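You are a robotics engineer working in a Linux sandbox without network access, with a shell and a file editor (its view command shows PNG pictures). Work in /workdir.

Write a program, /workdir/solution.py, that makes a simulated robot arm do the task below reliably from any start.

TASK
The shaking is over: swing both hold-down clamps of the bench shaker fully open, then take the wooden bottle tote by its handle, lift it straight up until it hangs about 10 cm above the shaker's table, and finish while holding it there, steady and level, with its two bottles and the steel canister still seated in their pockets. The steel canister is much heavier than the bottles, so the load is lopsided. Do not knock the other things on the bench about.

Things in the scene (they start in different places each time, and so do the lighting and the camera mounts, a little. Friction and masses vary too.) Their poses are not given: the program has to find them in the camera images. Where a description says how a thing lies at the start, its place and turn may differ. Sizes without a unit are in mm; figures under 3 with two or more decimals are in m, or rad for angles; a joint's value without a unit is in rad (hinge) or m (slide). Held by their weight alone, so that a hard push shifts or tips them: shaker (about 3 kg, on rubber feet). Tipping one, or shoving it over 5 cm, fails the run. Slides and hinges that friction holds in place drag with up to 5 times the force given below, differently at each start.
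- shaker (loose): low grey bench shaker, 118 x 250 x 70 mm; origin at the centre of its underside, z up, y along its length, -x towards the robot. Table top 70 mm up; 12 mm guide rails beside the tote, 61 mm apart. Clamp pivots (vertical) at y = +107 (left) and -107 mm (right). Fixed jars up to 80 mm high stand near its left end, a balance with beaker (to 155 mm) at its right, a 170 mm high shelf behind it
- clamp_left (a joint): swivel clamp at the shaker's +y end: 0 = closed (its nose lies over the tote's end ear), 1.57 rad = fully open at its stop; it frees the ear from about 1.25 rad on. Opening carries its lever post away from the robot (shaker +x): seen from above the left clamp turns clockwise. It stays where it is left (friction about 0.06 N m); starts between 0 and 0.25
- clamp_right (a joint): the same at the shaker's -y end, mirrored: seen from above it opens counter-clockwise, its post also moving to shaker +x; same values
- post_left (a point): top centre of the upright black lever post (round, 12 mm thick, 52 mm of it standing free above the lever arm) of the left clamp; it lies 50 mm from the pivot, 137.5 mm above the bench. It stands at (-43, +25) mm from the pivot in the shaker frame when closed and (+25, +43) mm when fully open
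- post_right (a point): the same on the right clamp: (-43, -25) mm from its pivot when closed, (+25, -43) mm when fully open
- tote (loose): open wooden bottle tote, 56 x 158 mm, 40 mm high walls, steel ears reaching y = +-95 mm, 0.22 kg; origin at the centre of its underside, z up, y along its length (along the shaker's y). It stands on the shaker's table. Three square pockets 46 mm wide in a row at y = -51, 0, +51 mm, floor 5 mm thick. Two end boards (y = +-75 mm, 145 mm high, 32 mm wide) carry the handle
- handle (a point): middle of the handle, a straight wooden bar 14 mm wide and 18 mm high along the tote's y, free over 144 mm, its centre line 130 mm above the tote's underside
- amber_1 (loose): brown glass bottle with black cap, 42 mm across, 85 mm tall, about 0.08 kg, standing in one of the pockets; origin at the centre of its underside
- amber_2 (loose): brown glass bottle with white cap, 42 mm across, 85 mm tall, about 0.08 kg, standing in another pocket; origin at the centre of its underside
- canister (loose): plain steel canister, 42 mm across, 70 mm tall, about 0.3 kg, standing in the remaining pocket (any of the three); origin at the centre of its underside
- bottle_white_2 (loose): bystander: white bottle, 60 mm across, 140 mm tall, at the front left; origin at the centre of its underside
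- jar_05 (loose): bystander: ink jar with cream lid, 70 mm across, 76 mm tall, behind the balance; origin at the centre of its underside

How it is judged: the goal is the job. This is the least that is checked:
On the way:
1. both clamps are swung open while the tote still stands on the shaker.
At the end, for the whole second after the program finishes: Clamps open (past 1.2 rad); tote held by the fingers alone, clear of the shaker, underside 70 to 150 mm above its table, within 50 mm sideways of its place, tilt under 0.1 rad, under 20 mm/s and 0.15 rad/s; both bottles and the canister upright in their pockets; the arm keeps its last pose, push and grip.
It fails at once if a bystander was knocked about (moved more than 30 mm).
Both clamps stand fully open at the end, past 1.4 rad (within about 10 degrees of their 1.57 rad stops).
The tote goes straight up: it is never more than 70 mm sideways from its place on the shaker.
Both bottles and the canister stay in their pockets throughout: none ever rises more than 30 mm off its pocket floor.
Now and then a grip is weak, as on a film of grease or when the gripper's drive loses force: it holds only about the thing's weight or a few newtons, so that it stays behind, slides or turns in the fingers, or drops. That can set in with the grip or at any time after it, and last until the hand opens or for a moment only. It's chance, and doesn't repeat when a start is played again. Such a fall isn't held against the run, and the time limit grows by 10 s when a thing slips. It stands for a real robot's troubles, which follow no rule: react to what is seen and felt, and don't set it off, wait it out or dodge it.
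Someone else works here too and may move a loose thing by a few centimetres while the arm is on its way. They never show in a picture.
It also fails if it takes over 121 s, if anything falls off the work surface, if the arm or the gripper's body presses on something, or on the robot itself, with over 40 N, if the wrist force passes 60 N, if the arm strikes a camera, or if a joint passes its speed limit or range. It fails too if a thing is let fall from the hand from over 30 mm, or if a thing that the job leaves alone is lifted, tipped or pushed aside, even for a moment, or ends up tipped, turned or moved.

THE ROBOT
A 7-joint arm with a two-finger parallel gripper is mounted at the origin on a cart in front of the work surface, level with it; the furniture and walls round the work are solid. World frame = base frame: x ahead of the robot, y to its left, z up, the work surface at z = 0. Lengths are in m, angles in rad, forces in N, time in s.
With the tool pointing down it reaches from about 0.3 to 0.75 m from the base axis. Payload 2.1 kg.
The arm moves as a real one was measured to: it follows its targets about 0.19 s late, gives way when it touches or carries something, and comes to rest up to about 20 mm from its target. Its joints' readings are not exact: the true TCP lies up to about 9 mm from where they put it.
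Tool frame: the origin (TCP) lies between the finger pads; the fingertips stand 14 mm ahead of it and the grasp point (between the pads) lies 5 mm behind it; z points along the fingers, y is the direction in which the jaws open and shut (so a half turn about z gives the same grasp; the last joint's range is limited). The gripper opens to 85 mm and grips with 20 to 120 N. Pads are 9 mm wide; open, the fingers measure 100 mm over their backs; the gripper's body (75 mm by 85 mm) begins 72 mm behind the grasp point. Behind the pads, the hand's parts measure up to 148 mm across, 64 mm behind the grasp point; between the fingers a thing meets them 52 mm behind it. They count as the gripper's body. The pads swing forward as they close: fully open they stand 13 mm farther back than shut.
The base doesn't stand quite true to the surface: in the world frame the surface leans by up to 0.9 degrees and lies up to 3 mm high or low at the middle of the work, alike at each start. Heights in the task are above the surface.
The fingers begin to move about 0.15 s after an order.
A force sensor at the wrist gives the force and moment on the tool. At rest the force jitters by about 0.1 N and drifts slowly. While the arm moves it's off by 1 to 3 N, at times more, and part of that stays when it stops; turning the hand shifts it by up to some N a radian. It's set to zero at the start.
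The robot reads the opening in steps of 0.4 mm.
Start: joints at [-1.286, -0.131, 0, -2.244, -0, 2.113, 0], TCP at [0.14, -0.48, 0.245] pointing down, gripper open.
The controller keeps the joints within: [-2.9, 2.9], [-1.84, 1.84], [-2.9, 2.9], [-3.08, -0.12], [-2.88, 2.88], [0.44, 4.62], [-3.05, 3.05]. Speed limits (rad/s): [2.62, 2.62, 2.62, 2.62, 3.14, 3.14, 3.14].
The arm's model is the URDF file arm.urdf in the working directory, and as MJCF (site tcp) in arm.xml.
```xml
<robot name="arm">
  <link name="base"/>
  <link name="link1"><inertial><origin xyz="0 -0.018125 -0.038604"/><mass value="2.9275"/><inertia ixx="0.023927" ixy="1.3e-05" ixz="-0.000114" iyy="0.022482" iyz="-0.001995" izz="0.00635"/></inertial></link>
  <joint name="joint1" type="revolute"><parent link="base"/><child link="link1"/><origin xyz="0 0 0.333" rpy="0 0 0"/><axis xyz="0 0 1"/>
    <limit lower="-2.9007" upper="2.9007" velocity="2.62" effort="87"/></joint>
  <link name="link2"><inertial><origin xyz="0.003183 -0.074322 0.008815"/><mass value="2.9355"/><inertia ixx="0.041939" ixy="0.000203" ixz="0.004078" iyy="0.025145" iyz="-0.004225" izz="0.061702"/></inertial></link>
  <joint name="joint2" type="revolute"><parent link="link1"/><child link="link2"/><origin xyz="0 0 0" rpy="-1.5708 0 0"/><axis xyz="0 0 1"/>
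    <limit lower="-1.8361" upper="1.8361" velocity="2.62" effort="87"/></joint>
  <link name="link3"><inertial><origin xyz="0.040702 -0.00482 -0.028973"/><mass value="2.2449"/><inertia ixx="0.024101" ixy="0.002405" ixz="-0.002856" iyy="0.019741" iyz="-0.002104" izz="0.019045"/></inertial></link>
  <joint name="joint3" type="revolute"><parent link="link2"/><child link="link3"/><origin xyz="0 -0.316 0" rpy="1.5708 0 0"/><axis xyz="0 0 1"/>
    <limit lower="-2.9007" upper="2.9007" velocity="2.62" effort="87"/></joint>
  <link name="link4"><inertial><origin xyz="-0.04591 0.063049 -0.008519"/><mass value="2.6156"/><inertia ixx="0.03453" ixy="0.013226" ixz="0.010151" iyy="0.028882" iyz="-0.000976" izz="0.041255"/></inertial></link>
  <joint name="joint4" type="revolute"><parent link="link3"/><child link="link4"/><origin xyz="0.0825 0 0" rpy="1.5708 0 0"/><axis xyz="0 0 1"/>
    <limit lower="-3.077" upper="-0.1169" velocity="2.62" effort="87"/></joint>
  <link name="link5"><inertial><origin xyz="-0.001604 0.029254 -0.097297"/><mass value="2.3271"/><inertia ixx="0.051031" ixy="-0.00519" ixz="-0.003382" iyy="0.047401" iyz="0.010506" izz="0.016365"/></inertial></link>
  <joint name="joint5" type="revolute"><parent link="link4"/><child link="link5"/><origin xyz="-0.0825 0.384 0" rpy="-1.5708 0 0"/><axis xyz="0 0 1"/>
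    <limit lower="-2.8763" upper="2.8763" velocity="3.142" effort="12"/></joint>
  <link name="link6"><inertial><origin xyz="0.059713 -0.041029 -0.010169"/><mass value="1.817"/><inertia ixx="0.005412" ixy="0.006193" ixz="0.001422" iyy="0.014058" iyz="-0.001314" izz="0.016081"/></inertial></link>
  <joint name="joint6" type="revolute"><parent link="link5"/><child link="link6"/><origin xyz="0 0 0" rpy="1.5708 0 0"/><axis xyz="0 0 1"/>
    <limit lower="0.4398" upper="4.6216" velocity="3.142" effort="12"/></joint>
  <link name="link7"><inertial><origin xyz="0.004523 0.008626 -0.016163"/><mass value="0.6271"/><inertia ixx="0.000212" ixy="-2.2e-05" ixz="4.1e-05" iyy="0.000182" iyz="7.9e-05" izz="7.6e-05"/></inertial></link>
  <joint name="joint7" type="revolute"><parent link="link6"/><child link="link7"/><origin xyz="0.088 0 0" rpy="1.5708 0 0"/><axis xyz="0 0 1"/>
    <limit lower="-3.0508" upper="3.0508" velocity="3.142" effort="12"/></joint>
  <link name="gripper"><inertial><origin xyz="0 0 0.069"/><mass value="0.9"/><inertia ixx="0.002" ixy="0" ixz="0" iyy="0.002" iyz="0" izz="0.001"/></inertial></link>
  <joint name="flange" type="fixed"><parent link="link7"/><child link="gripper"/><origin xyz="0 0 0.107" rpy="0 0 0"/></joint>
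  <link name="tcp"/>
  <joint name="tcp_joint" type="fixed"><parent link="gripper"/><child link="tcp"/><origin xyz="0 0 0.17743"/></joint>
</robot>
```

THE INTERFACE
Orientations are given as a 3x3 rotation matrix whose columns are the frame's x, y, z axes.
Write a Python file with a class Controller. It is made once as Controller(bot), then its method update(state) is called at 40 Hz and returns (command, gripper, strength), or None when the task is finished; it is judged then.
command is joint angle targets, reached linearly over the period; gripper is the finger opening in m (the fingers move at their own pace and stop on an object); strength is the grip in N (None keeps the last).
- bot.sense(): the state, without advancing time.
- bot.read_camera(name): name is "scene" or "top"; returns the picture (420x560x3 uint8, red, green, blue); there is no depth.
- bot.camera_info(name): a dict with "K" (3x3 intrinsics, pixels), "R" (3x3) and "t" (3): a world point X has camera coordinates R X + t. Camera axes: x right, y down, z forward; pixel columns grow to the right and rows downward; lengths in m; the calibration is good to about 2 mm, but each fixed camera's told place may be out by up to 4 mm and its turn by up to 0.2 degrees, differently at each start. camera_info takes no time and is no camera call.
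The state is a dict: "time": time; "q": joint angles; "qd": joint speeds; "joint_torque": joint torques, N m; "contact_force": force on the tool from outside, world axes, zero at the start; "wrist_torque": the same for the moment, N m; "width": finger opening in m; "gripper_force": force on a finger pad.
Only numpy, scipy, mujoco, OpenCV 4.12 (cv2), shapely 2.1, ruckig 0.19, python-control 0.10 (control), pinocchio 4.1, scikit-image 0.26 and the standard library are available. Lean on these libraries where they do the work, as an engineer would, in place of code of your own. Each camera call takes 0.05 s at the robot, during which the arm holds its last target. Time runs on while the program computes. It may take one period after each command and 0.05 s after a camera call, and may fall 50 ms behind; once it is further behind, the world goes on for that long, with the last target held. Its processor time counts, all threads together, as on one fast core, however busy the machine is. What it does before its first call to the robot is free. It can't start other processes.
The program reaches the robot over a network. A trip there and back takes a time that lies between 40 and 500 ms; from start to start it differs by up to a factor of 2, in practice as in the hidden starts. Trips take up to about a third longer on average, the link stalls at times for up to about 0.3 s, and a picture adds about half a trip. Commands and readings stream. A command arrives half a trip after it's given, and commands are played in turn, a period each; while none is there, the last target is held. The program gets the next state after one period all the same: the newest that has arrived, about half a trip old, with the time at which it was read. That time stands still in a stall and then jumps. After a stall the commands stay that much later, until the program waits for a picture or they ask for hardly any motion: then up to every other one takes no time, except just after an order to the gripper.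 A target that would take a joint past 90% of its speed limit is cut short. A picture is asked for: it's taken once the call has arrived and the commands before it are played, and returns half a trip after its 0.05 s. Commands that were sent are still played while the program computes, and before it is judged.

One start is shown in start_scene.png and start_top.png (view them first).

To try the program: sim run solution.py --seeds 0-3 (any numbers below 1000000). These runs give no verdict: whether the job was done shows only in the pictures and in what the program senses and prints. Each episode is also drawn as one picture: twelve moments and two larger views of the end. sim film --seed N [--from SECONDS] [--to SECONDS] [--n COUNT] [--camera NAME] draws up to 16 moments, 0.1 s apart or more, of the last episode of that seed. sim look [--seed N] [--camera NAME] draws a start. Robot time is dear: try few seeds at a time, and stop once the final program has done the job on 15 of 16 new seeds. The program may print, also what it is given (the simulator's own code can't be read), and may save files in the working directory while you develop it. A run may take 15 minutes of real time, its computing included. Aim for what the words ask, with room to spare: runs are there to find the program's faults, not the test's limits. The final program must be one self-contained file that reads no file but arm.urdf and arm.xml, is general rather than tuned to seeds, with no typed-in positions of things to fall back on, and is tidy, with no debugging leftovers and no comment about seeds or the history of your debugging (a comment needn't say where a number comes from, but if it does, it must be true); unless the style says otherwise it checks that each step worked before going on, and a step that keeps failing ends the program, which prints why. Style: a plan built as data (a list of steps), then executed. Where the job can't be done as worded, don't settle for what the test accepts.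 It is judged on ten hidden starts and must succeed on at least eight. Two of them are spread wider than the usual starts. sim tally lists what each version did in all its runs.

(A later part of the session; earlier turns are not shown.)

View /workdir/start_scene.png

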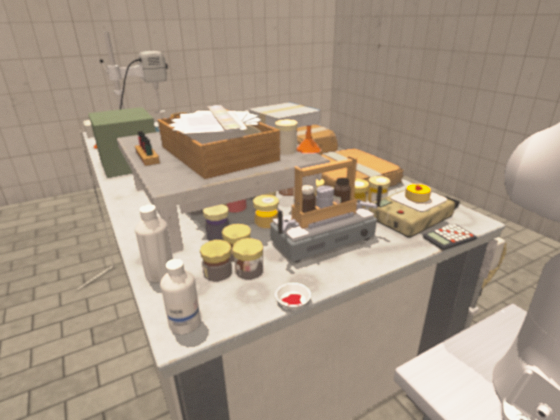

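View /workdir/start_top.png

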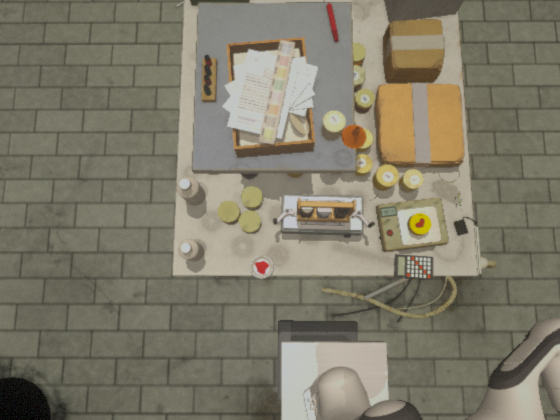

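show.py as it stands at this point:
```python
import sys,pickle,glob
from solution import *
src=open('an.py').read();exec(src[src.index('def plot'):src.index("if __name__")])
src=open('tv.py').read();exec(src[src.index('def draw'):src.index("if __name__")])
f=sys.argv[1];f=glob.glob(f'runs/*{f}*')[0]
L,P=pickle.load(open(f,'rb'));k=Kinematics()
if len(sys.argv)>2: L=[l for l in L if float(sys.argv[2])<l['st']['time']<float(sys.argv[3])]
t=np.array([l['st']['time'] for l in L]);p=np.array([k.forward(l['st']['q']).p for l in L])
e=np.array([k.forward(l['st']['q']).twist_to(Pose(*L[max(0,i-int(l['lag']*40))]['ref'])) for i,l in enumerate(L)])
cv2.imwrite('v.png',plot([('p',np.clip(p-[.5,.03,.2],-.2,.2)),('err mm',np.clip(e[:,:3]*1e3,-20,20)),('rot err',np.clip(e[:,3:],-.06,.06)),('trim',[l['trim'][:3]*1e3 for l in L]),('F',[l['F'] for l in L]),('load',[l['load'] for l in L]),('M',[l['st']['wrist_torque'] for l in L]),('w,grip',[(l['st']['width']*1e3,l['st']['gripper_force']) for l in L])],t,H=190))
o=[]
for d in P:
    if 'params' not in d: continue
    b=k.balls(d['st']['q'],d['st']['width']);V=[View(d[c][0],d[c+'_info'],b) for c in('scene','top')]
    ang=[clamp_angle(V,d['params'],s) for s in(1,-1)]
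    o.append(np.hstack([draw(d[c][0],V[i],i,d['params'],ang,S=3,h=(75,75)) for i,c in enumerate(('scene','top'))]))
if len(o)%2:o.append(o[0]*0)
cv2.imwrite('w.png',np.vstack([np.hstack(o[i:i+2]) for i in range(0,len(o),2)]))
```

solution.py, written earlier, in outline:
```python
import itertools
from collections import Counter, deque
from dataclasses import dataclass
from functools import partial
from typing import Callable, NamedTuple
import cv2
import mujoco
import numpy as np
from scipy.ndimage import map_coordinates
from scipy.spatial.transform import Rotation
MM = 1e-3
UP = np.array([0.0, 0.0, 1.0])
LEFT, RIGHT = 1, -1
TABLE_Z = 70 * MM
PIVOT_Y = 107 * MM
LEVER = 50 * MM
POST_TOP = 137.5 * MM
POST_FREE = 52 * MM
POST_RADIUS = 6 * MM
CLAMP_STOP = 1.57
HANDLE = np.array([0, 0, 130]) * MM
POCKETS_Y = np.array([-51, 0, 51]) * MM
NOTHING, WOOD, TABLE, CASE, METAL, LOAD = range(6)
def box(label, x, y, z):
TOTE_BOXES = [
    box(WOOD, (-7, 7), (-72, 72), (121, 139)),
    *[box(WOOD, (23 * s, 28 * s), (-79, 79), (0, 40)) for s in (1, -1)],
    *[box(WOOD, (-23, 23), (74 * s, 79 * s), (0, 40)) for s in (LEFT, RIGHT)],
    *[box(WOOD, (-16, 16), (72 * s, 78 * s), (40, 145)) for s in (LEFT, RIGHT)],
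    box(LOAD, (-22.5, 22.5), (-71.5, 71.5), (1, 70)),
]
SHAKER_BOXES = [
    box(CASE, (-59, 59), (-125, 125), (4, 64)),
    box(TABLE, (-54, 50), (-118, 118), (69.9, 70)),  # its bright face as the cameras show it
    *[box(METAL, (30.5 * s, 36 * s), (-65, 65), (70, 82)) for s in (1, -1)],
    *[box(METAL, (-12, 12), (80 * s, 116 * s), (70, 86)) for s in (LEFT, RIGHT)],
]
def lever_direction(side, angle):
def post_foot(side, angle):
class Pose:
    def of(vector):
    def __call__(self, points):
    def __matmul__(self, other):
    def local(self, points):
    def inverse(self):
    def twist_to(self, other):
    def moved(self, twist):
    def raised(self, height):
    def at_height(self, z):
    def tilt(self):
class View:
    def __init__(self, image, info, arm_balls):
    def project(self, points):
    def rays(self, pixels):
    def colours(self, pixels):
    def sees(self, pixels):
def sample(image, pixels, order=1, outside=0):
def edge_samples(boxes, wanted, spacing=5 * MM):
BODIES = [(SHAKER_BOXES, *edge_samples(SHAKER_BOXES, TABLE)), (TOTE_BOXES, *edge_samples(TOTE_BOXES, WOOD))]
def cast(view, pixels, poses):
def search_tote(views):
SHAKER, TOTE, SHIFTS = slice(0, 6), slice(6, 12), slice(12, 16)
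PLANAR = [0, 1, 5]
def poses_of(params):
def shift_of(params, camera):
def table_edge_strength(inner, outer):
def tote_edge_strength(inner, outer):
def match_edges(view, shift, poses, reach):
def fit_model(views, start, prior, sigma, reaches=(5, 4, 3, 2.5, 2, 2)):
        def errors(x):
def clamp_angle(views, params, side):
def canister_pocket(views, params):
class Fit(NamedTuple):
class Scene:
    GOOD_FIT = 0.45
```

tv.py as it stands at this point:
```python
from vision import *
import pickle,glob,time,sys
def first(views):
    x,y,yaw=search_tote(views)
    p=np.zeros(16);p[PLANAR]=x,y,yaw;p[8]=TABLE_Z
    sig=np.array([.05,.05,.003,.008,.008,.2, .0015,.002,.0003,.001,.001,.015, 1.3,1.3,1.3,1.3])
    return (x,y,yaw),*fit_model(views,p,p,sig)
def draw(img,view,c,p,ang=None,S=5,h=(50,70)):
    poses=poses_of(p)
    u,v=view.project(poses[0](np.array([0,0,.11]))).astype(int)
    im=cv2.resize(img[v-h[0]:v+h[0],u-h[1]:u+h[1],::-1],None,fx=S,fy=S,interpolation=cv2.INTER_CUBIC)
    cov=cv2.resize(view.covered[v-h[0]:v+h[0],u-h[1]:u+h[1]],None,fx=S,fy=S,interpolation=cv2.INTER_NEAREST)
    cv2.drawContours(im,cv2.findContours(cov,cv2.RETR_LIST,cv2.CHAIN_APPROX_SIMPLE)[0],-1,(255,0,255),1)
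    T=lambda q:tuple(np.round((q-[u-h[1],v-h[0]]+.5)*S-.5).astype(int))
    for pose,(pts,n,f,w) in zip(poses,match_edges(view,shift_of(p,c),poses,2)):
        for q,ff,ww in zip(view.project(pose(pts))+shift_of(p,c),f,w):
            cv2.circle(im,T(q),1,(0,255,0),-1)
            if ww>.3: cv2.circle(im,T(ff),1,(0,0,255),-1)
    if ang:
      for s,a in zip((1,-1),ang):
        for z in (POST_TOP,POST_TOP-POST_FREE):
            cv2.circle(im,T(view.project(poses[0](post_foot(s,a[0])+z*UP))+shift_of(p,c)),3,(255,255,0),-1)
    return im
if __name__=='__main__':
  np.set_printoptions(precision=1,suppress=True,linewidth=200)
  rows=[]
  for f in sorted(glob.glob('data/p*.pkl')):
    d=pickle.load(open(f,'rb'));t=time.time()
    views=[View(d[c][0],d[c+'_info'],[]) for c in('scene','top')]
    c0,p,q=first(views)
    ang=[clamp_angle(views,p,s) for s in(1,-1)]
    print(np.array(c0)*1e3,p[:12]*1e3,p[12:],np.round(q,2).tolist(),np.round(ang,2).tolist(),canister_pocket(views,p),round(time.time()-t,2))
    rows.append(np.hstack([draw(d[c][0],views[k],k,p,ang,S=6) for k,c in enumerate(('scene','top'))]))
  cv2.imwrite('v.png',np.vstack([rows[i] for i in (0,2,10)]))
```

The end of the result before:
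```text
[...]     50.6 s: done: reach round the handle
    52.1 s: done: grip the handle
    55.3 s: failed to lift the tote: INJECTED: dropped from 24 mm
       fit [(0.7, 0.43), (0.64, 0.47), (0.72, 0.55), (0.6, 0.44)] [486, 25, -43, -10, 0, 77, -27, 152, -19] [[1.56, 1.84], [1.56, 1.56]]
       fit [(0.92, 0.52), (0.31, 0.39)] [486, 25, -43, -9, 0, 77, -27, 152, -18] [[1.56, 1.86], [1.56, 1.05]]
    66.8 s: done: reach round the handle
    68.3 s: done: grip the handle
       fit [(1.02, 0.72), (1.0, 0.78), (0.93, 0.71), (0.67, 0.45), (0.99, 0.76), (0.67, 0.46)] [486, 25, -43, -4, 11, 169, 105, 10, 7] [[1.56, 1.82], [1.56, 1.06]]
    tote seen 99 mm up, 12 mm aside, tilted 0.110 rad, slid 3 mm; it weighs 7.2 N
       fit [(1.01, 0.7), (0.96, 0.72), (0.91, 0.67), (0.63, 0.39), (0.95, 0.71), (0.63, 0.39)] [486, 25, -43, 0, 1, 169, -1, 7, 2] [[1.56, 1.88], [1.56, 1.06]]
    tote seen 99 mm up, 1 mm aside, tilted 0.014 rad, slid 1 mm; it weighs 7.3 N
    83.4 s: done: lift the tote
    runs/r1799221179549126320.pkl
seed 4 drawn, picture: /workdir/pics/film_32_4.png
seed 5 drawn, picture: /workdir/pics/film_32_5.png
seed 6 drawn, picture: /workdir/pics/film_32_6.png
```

```bash
cd /workdir; for r in 642668085 444225095 549126320; do python show.py $r 48 82; cp w.png w_$r.png; cp v.png v_$r.png; done; python - <<'E'
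import cv2,numpy as np
R=lambda r:cv2.imread(f'/workdir/w_{r}.png')
cv2.imwrite('/workdir/w.png',np.vstack([R('642668085')[1350:1800],R('444225095')[1350:1800],R('549126320')[1350:2250]]))
E
```

View /workdir/w.png

View /workdir/v_642668085.png

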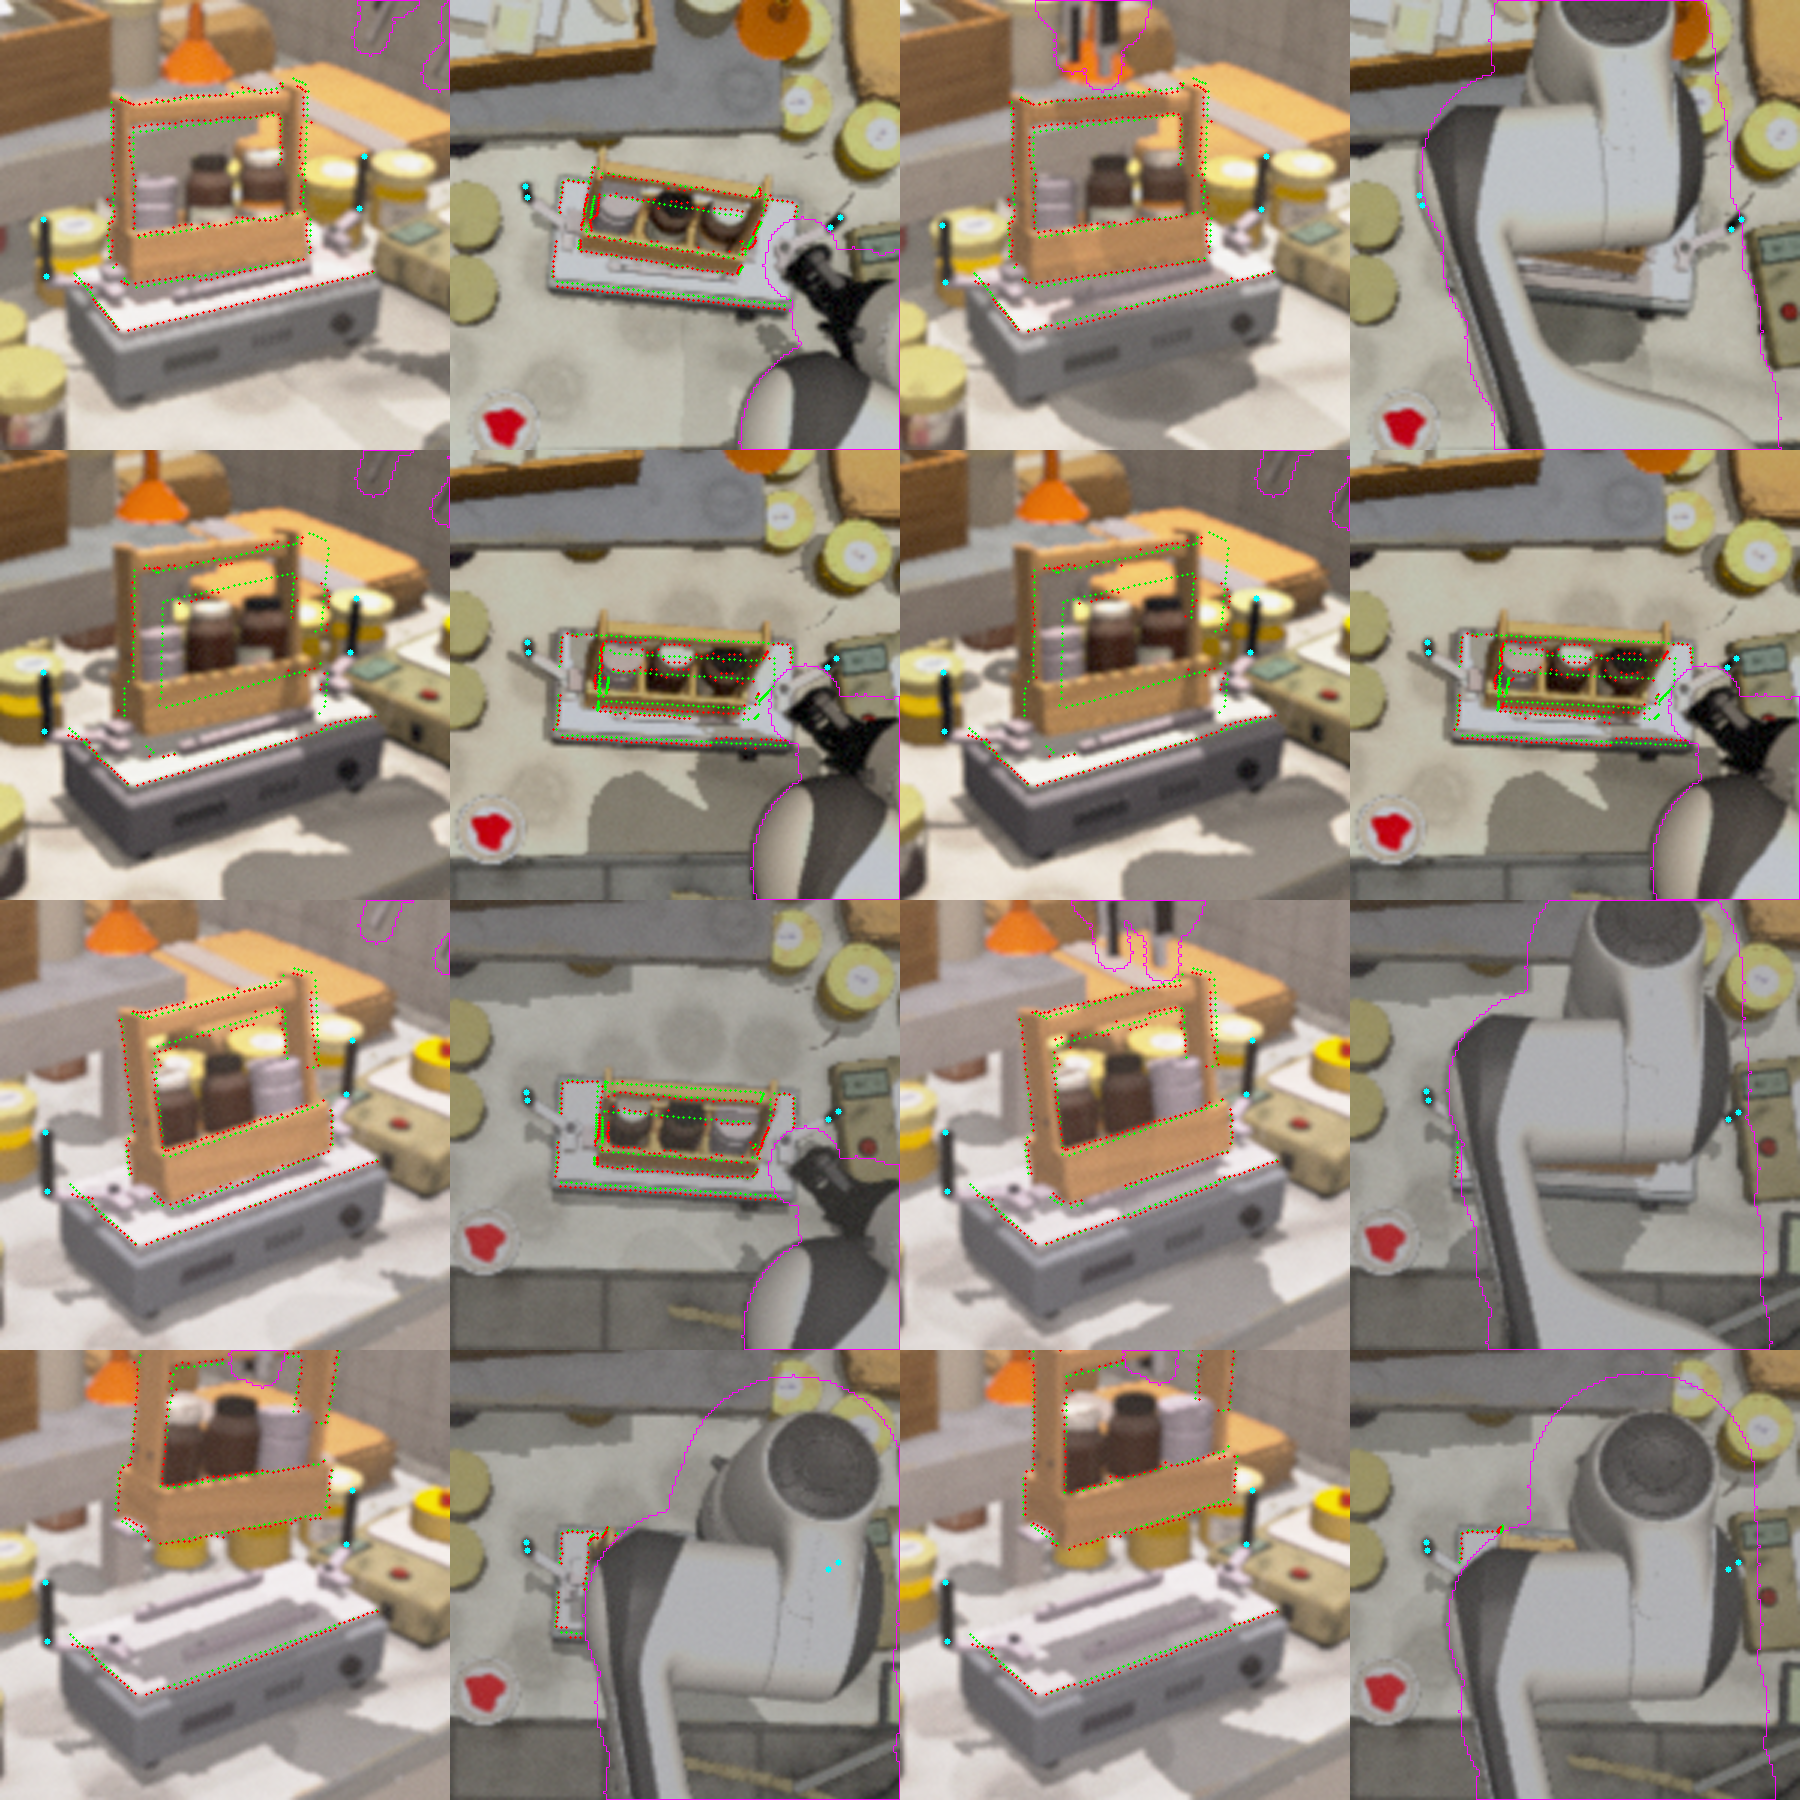

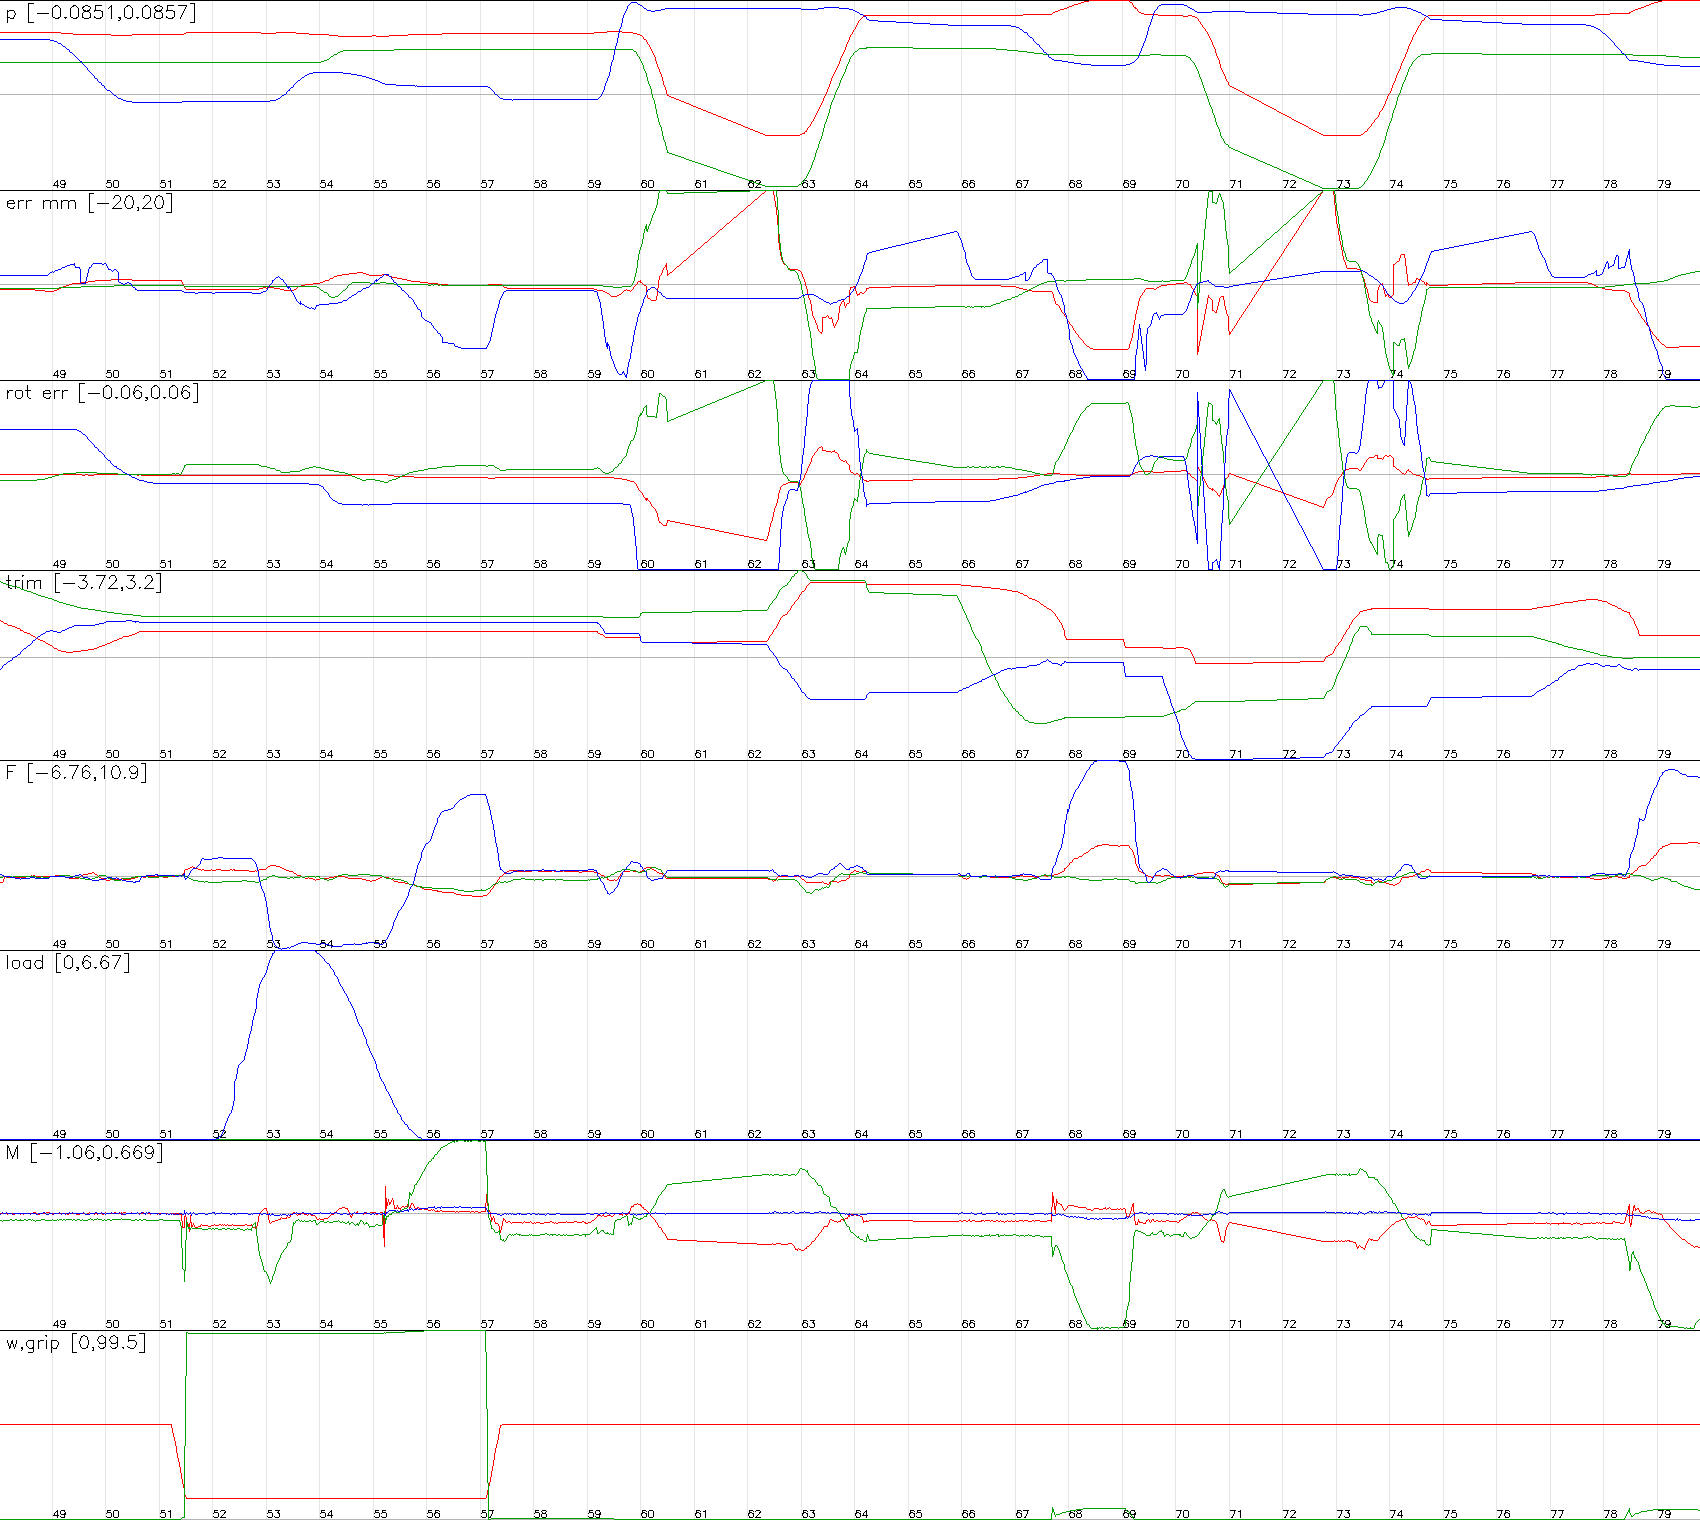

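```bash
cd /workdir; cat > ask.py <<'E'
import sys,pickle,glob,time
from solution import *
src=open('tv.py').read();exec(src[src.index('def draw'):src.index("if __name__")])
np.set_printoptions(precision=0,suppress=True,linewidth=220)
k=Kinematics();o=[]
for r,i in (('642668085',6),('642668085',8),('444225095',6),('549126320',6)):
    L,P=pickle.load(open(glob.glob(f'runs/*{r}*')[0],'rb'));d=P[i];sc=Scene();sc.params=P[5]['params'].copy()
    b=k.balls(d['st']['q'],d['st']['width']);sc.views=[View(d[c][0],d[c+'_info'],b) for c in('scene','top')]
    X=search_tote(sc.views);x,y,_=sc.shaker.local(np.r_[X[:2],0]);yaw=X[2]-sc.params[5];print(r,round(x*1e3),round(y*1e3),yaw)
    R=[];t=time.time()
    for roll,dx,dy in itertools.product((-.22,-.11,0,.11,.22),(-.012,0,.012),(-.012,0,.012)):
        s=sc.params.copy();s[TOTE]=sc.SEATED+[dx,dy,.007,0,roll,0]
        f=sc.fit(s,sc.SHAKER_STILL,[.02,.02,.006,.06,.2,.15],sc.CAMERAS_KNOWN);R.append((f.on_tote,roll,dx,dy,f.params))
    R.sort(key=lambda a:-a[0]);print(time.time()-t)
    for a in R[:7]: print('  ',round(a[0],2),a[1:4],a[4][TOTE]*1e3)
    o.append(np.hstack([draw(d[c][0],sc.views[j],j,R[0][4],None,S=4,h=(55,56)) for j,c in enumerate(('scene','top'))]))
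cv2.imwrite('v.png',np.vstack([np.hstack(o[:2]),np.hstack(o[2:])]))
E
python ask.py
```

View /workdir/v.png

```text
642668085 4 12 -0.08527258526279066
14.092594146728516
   0.79 (0.22, 0, 0.012) [  0.  15.  81.  59. 221. -39.]
   0.79 (0.11, 0.012, 0.012) [  0.  15.  81.  59. 220. -39.]
   0.79 (0.22, 0, 0) [  0.  15.  81.  59. 221. -40.]
   0.76 (0.22, 0, -0.012) [  0.  12.  79.  38. 219. -49.]
   0.71 (0.11, 0, 0) [  0.  14.  84.  36. 118. -49.]
   0.71 (0.11, 0, 0.012) [  0.  14.  83.  36. 118. -49.]
   0.68 (0.11, 0.012, -0.012) [ 15.   7.  77.  15. 105. -54.]
642668085 4 12 -0.20527258526279077
13.801657676696777
   0.81 (0.11, 0.012, 0.012) [ -1.  15.  81.  54. 237. -62.]
   0.81 (0.22, 0, 0) [ -1.  15.  81.  54. 238. -61.]
   0.81 (0.22, 0, 0.012) [ -1.  15.  81.  55. 238. -61.]
   0.81 (0.22, 0, -0.012) [ -1.  13.  80.  42. 243. -80.]
   0.74 (0.11, 0, 0) [ -1.  15.  83.  35. 133. -74.]
   0.69 (0.22, 0.012, 0.012) [ 14.   8.  77.   8. 117. -82.]
   0.69 (0.11, 0.012, 0) [ 14.   8.  77.   8. 116. -82.]
444225095 6 -16 0.4862609599308504
14.366594314575195
   0.75 (0.11, 0.012, 0) [ -2.  14.  81.  66. 214.  12.]
   0.75 (0.11, 0.012, 0.012) [ -2.  14.  81.  66. 214.  12.]
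   0.75 (0.22, 0, 0.012) [ -2.  14.  81.  66. 215.  12.]
   0.75 (0.22, 0, -0.012) [ -2.  14.  81.  66. 215.  11.]
   0.75 (0.22, 0, 0) [ -2.  14.  81.  66. 215.  12.]
   0.65 (0.11, 0.012, -0.012) [ 11.   9.  78.  26. 113.  -2.]
   0.64 (0.11, 0, 0) [ -2.  14.  84.  44. 121. -12.]
549126320 -1 -3 -0.016583636310821617
13.704407453536987
   0.83 (0.11, 0, -0.012) [-11.  -1.  78.   7. 270.  -5.]
   0.83 (0.11, 0, 0) [-11.  -1.  78.   7. 270.  -5.]
   0.83 (0.11, 0, 0.012) [-11.  -1.  78.   7. 270.  -5.]
   0.83 (0.22, -0.012, -0.012) [-11.  -1.  78.   7. 271.  -5.]
   0.83 (0.22, -0.012, 0) [-11.  -1.  78.   7. 271.  -5.]
   0.83 (0.22, 0, -0.012) [-11.  -1.  78.   7. 270.  -5.]
   0.83 (0.22, 0, 0) [-11.  -1.  78.   7. 270.  -5.]
```

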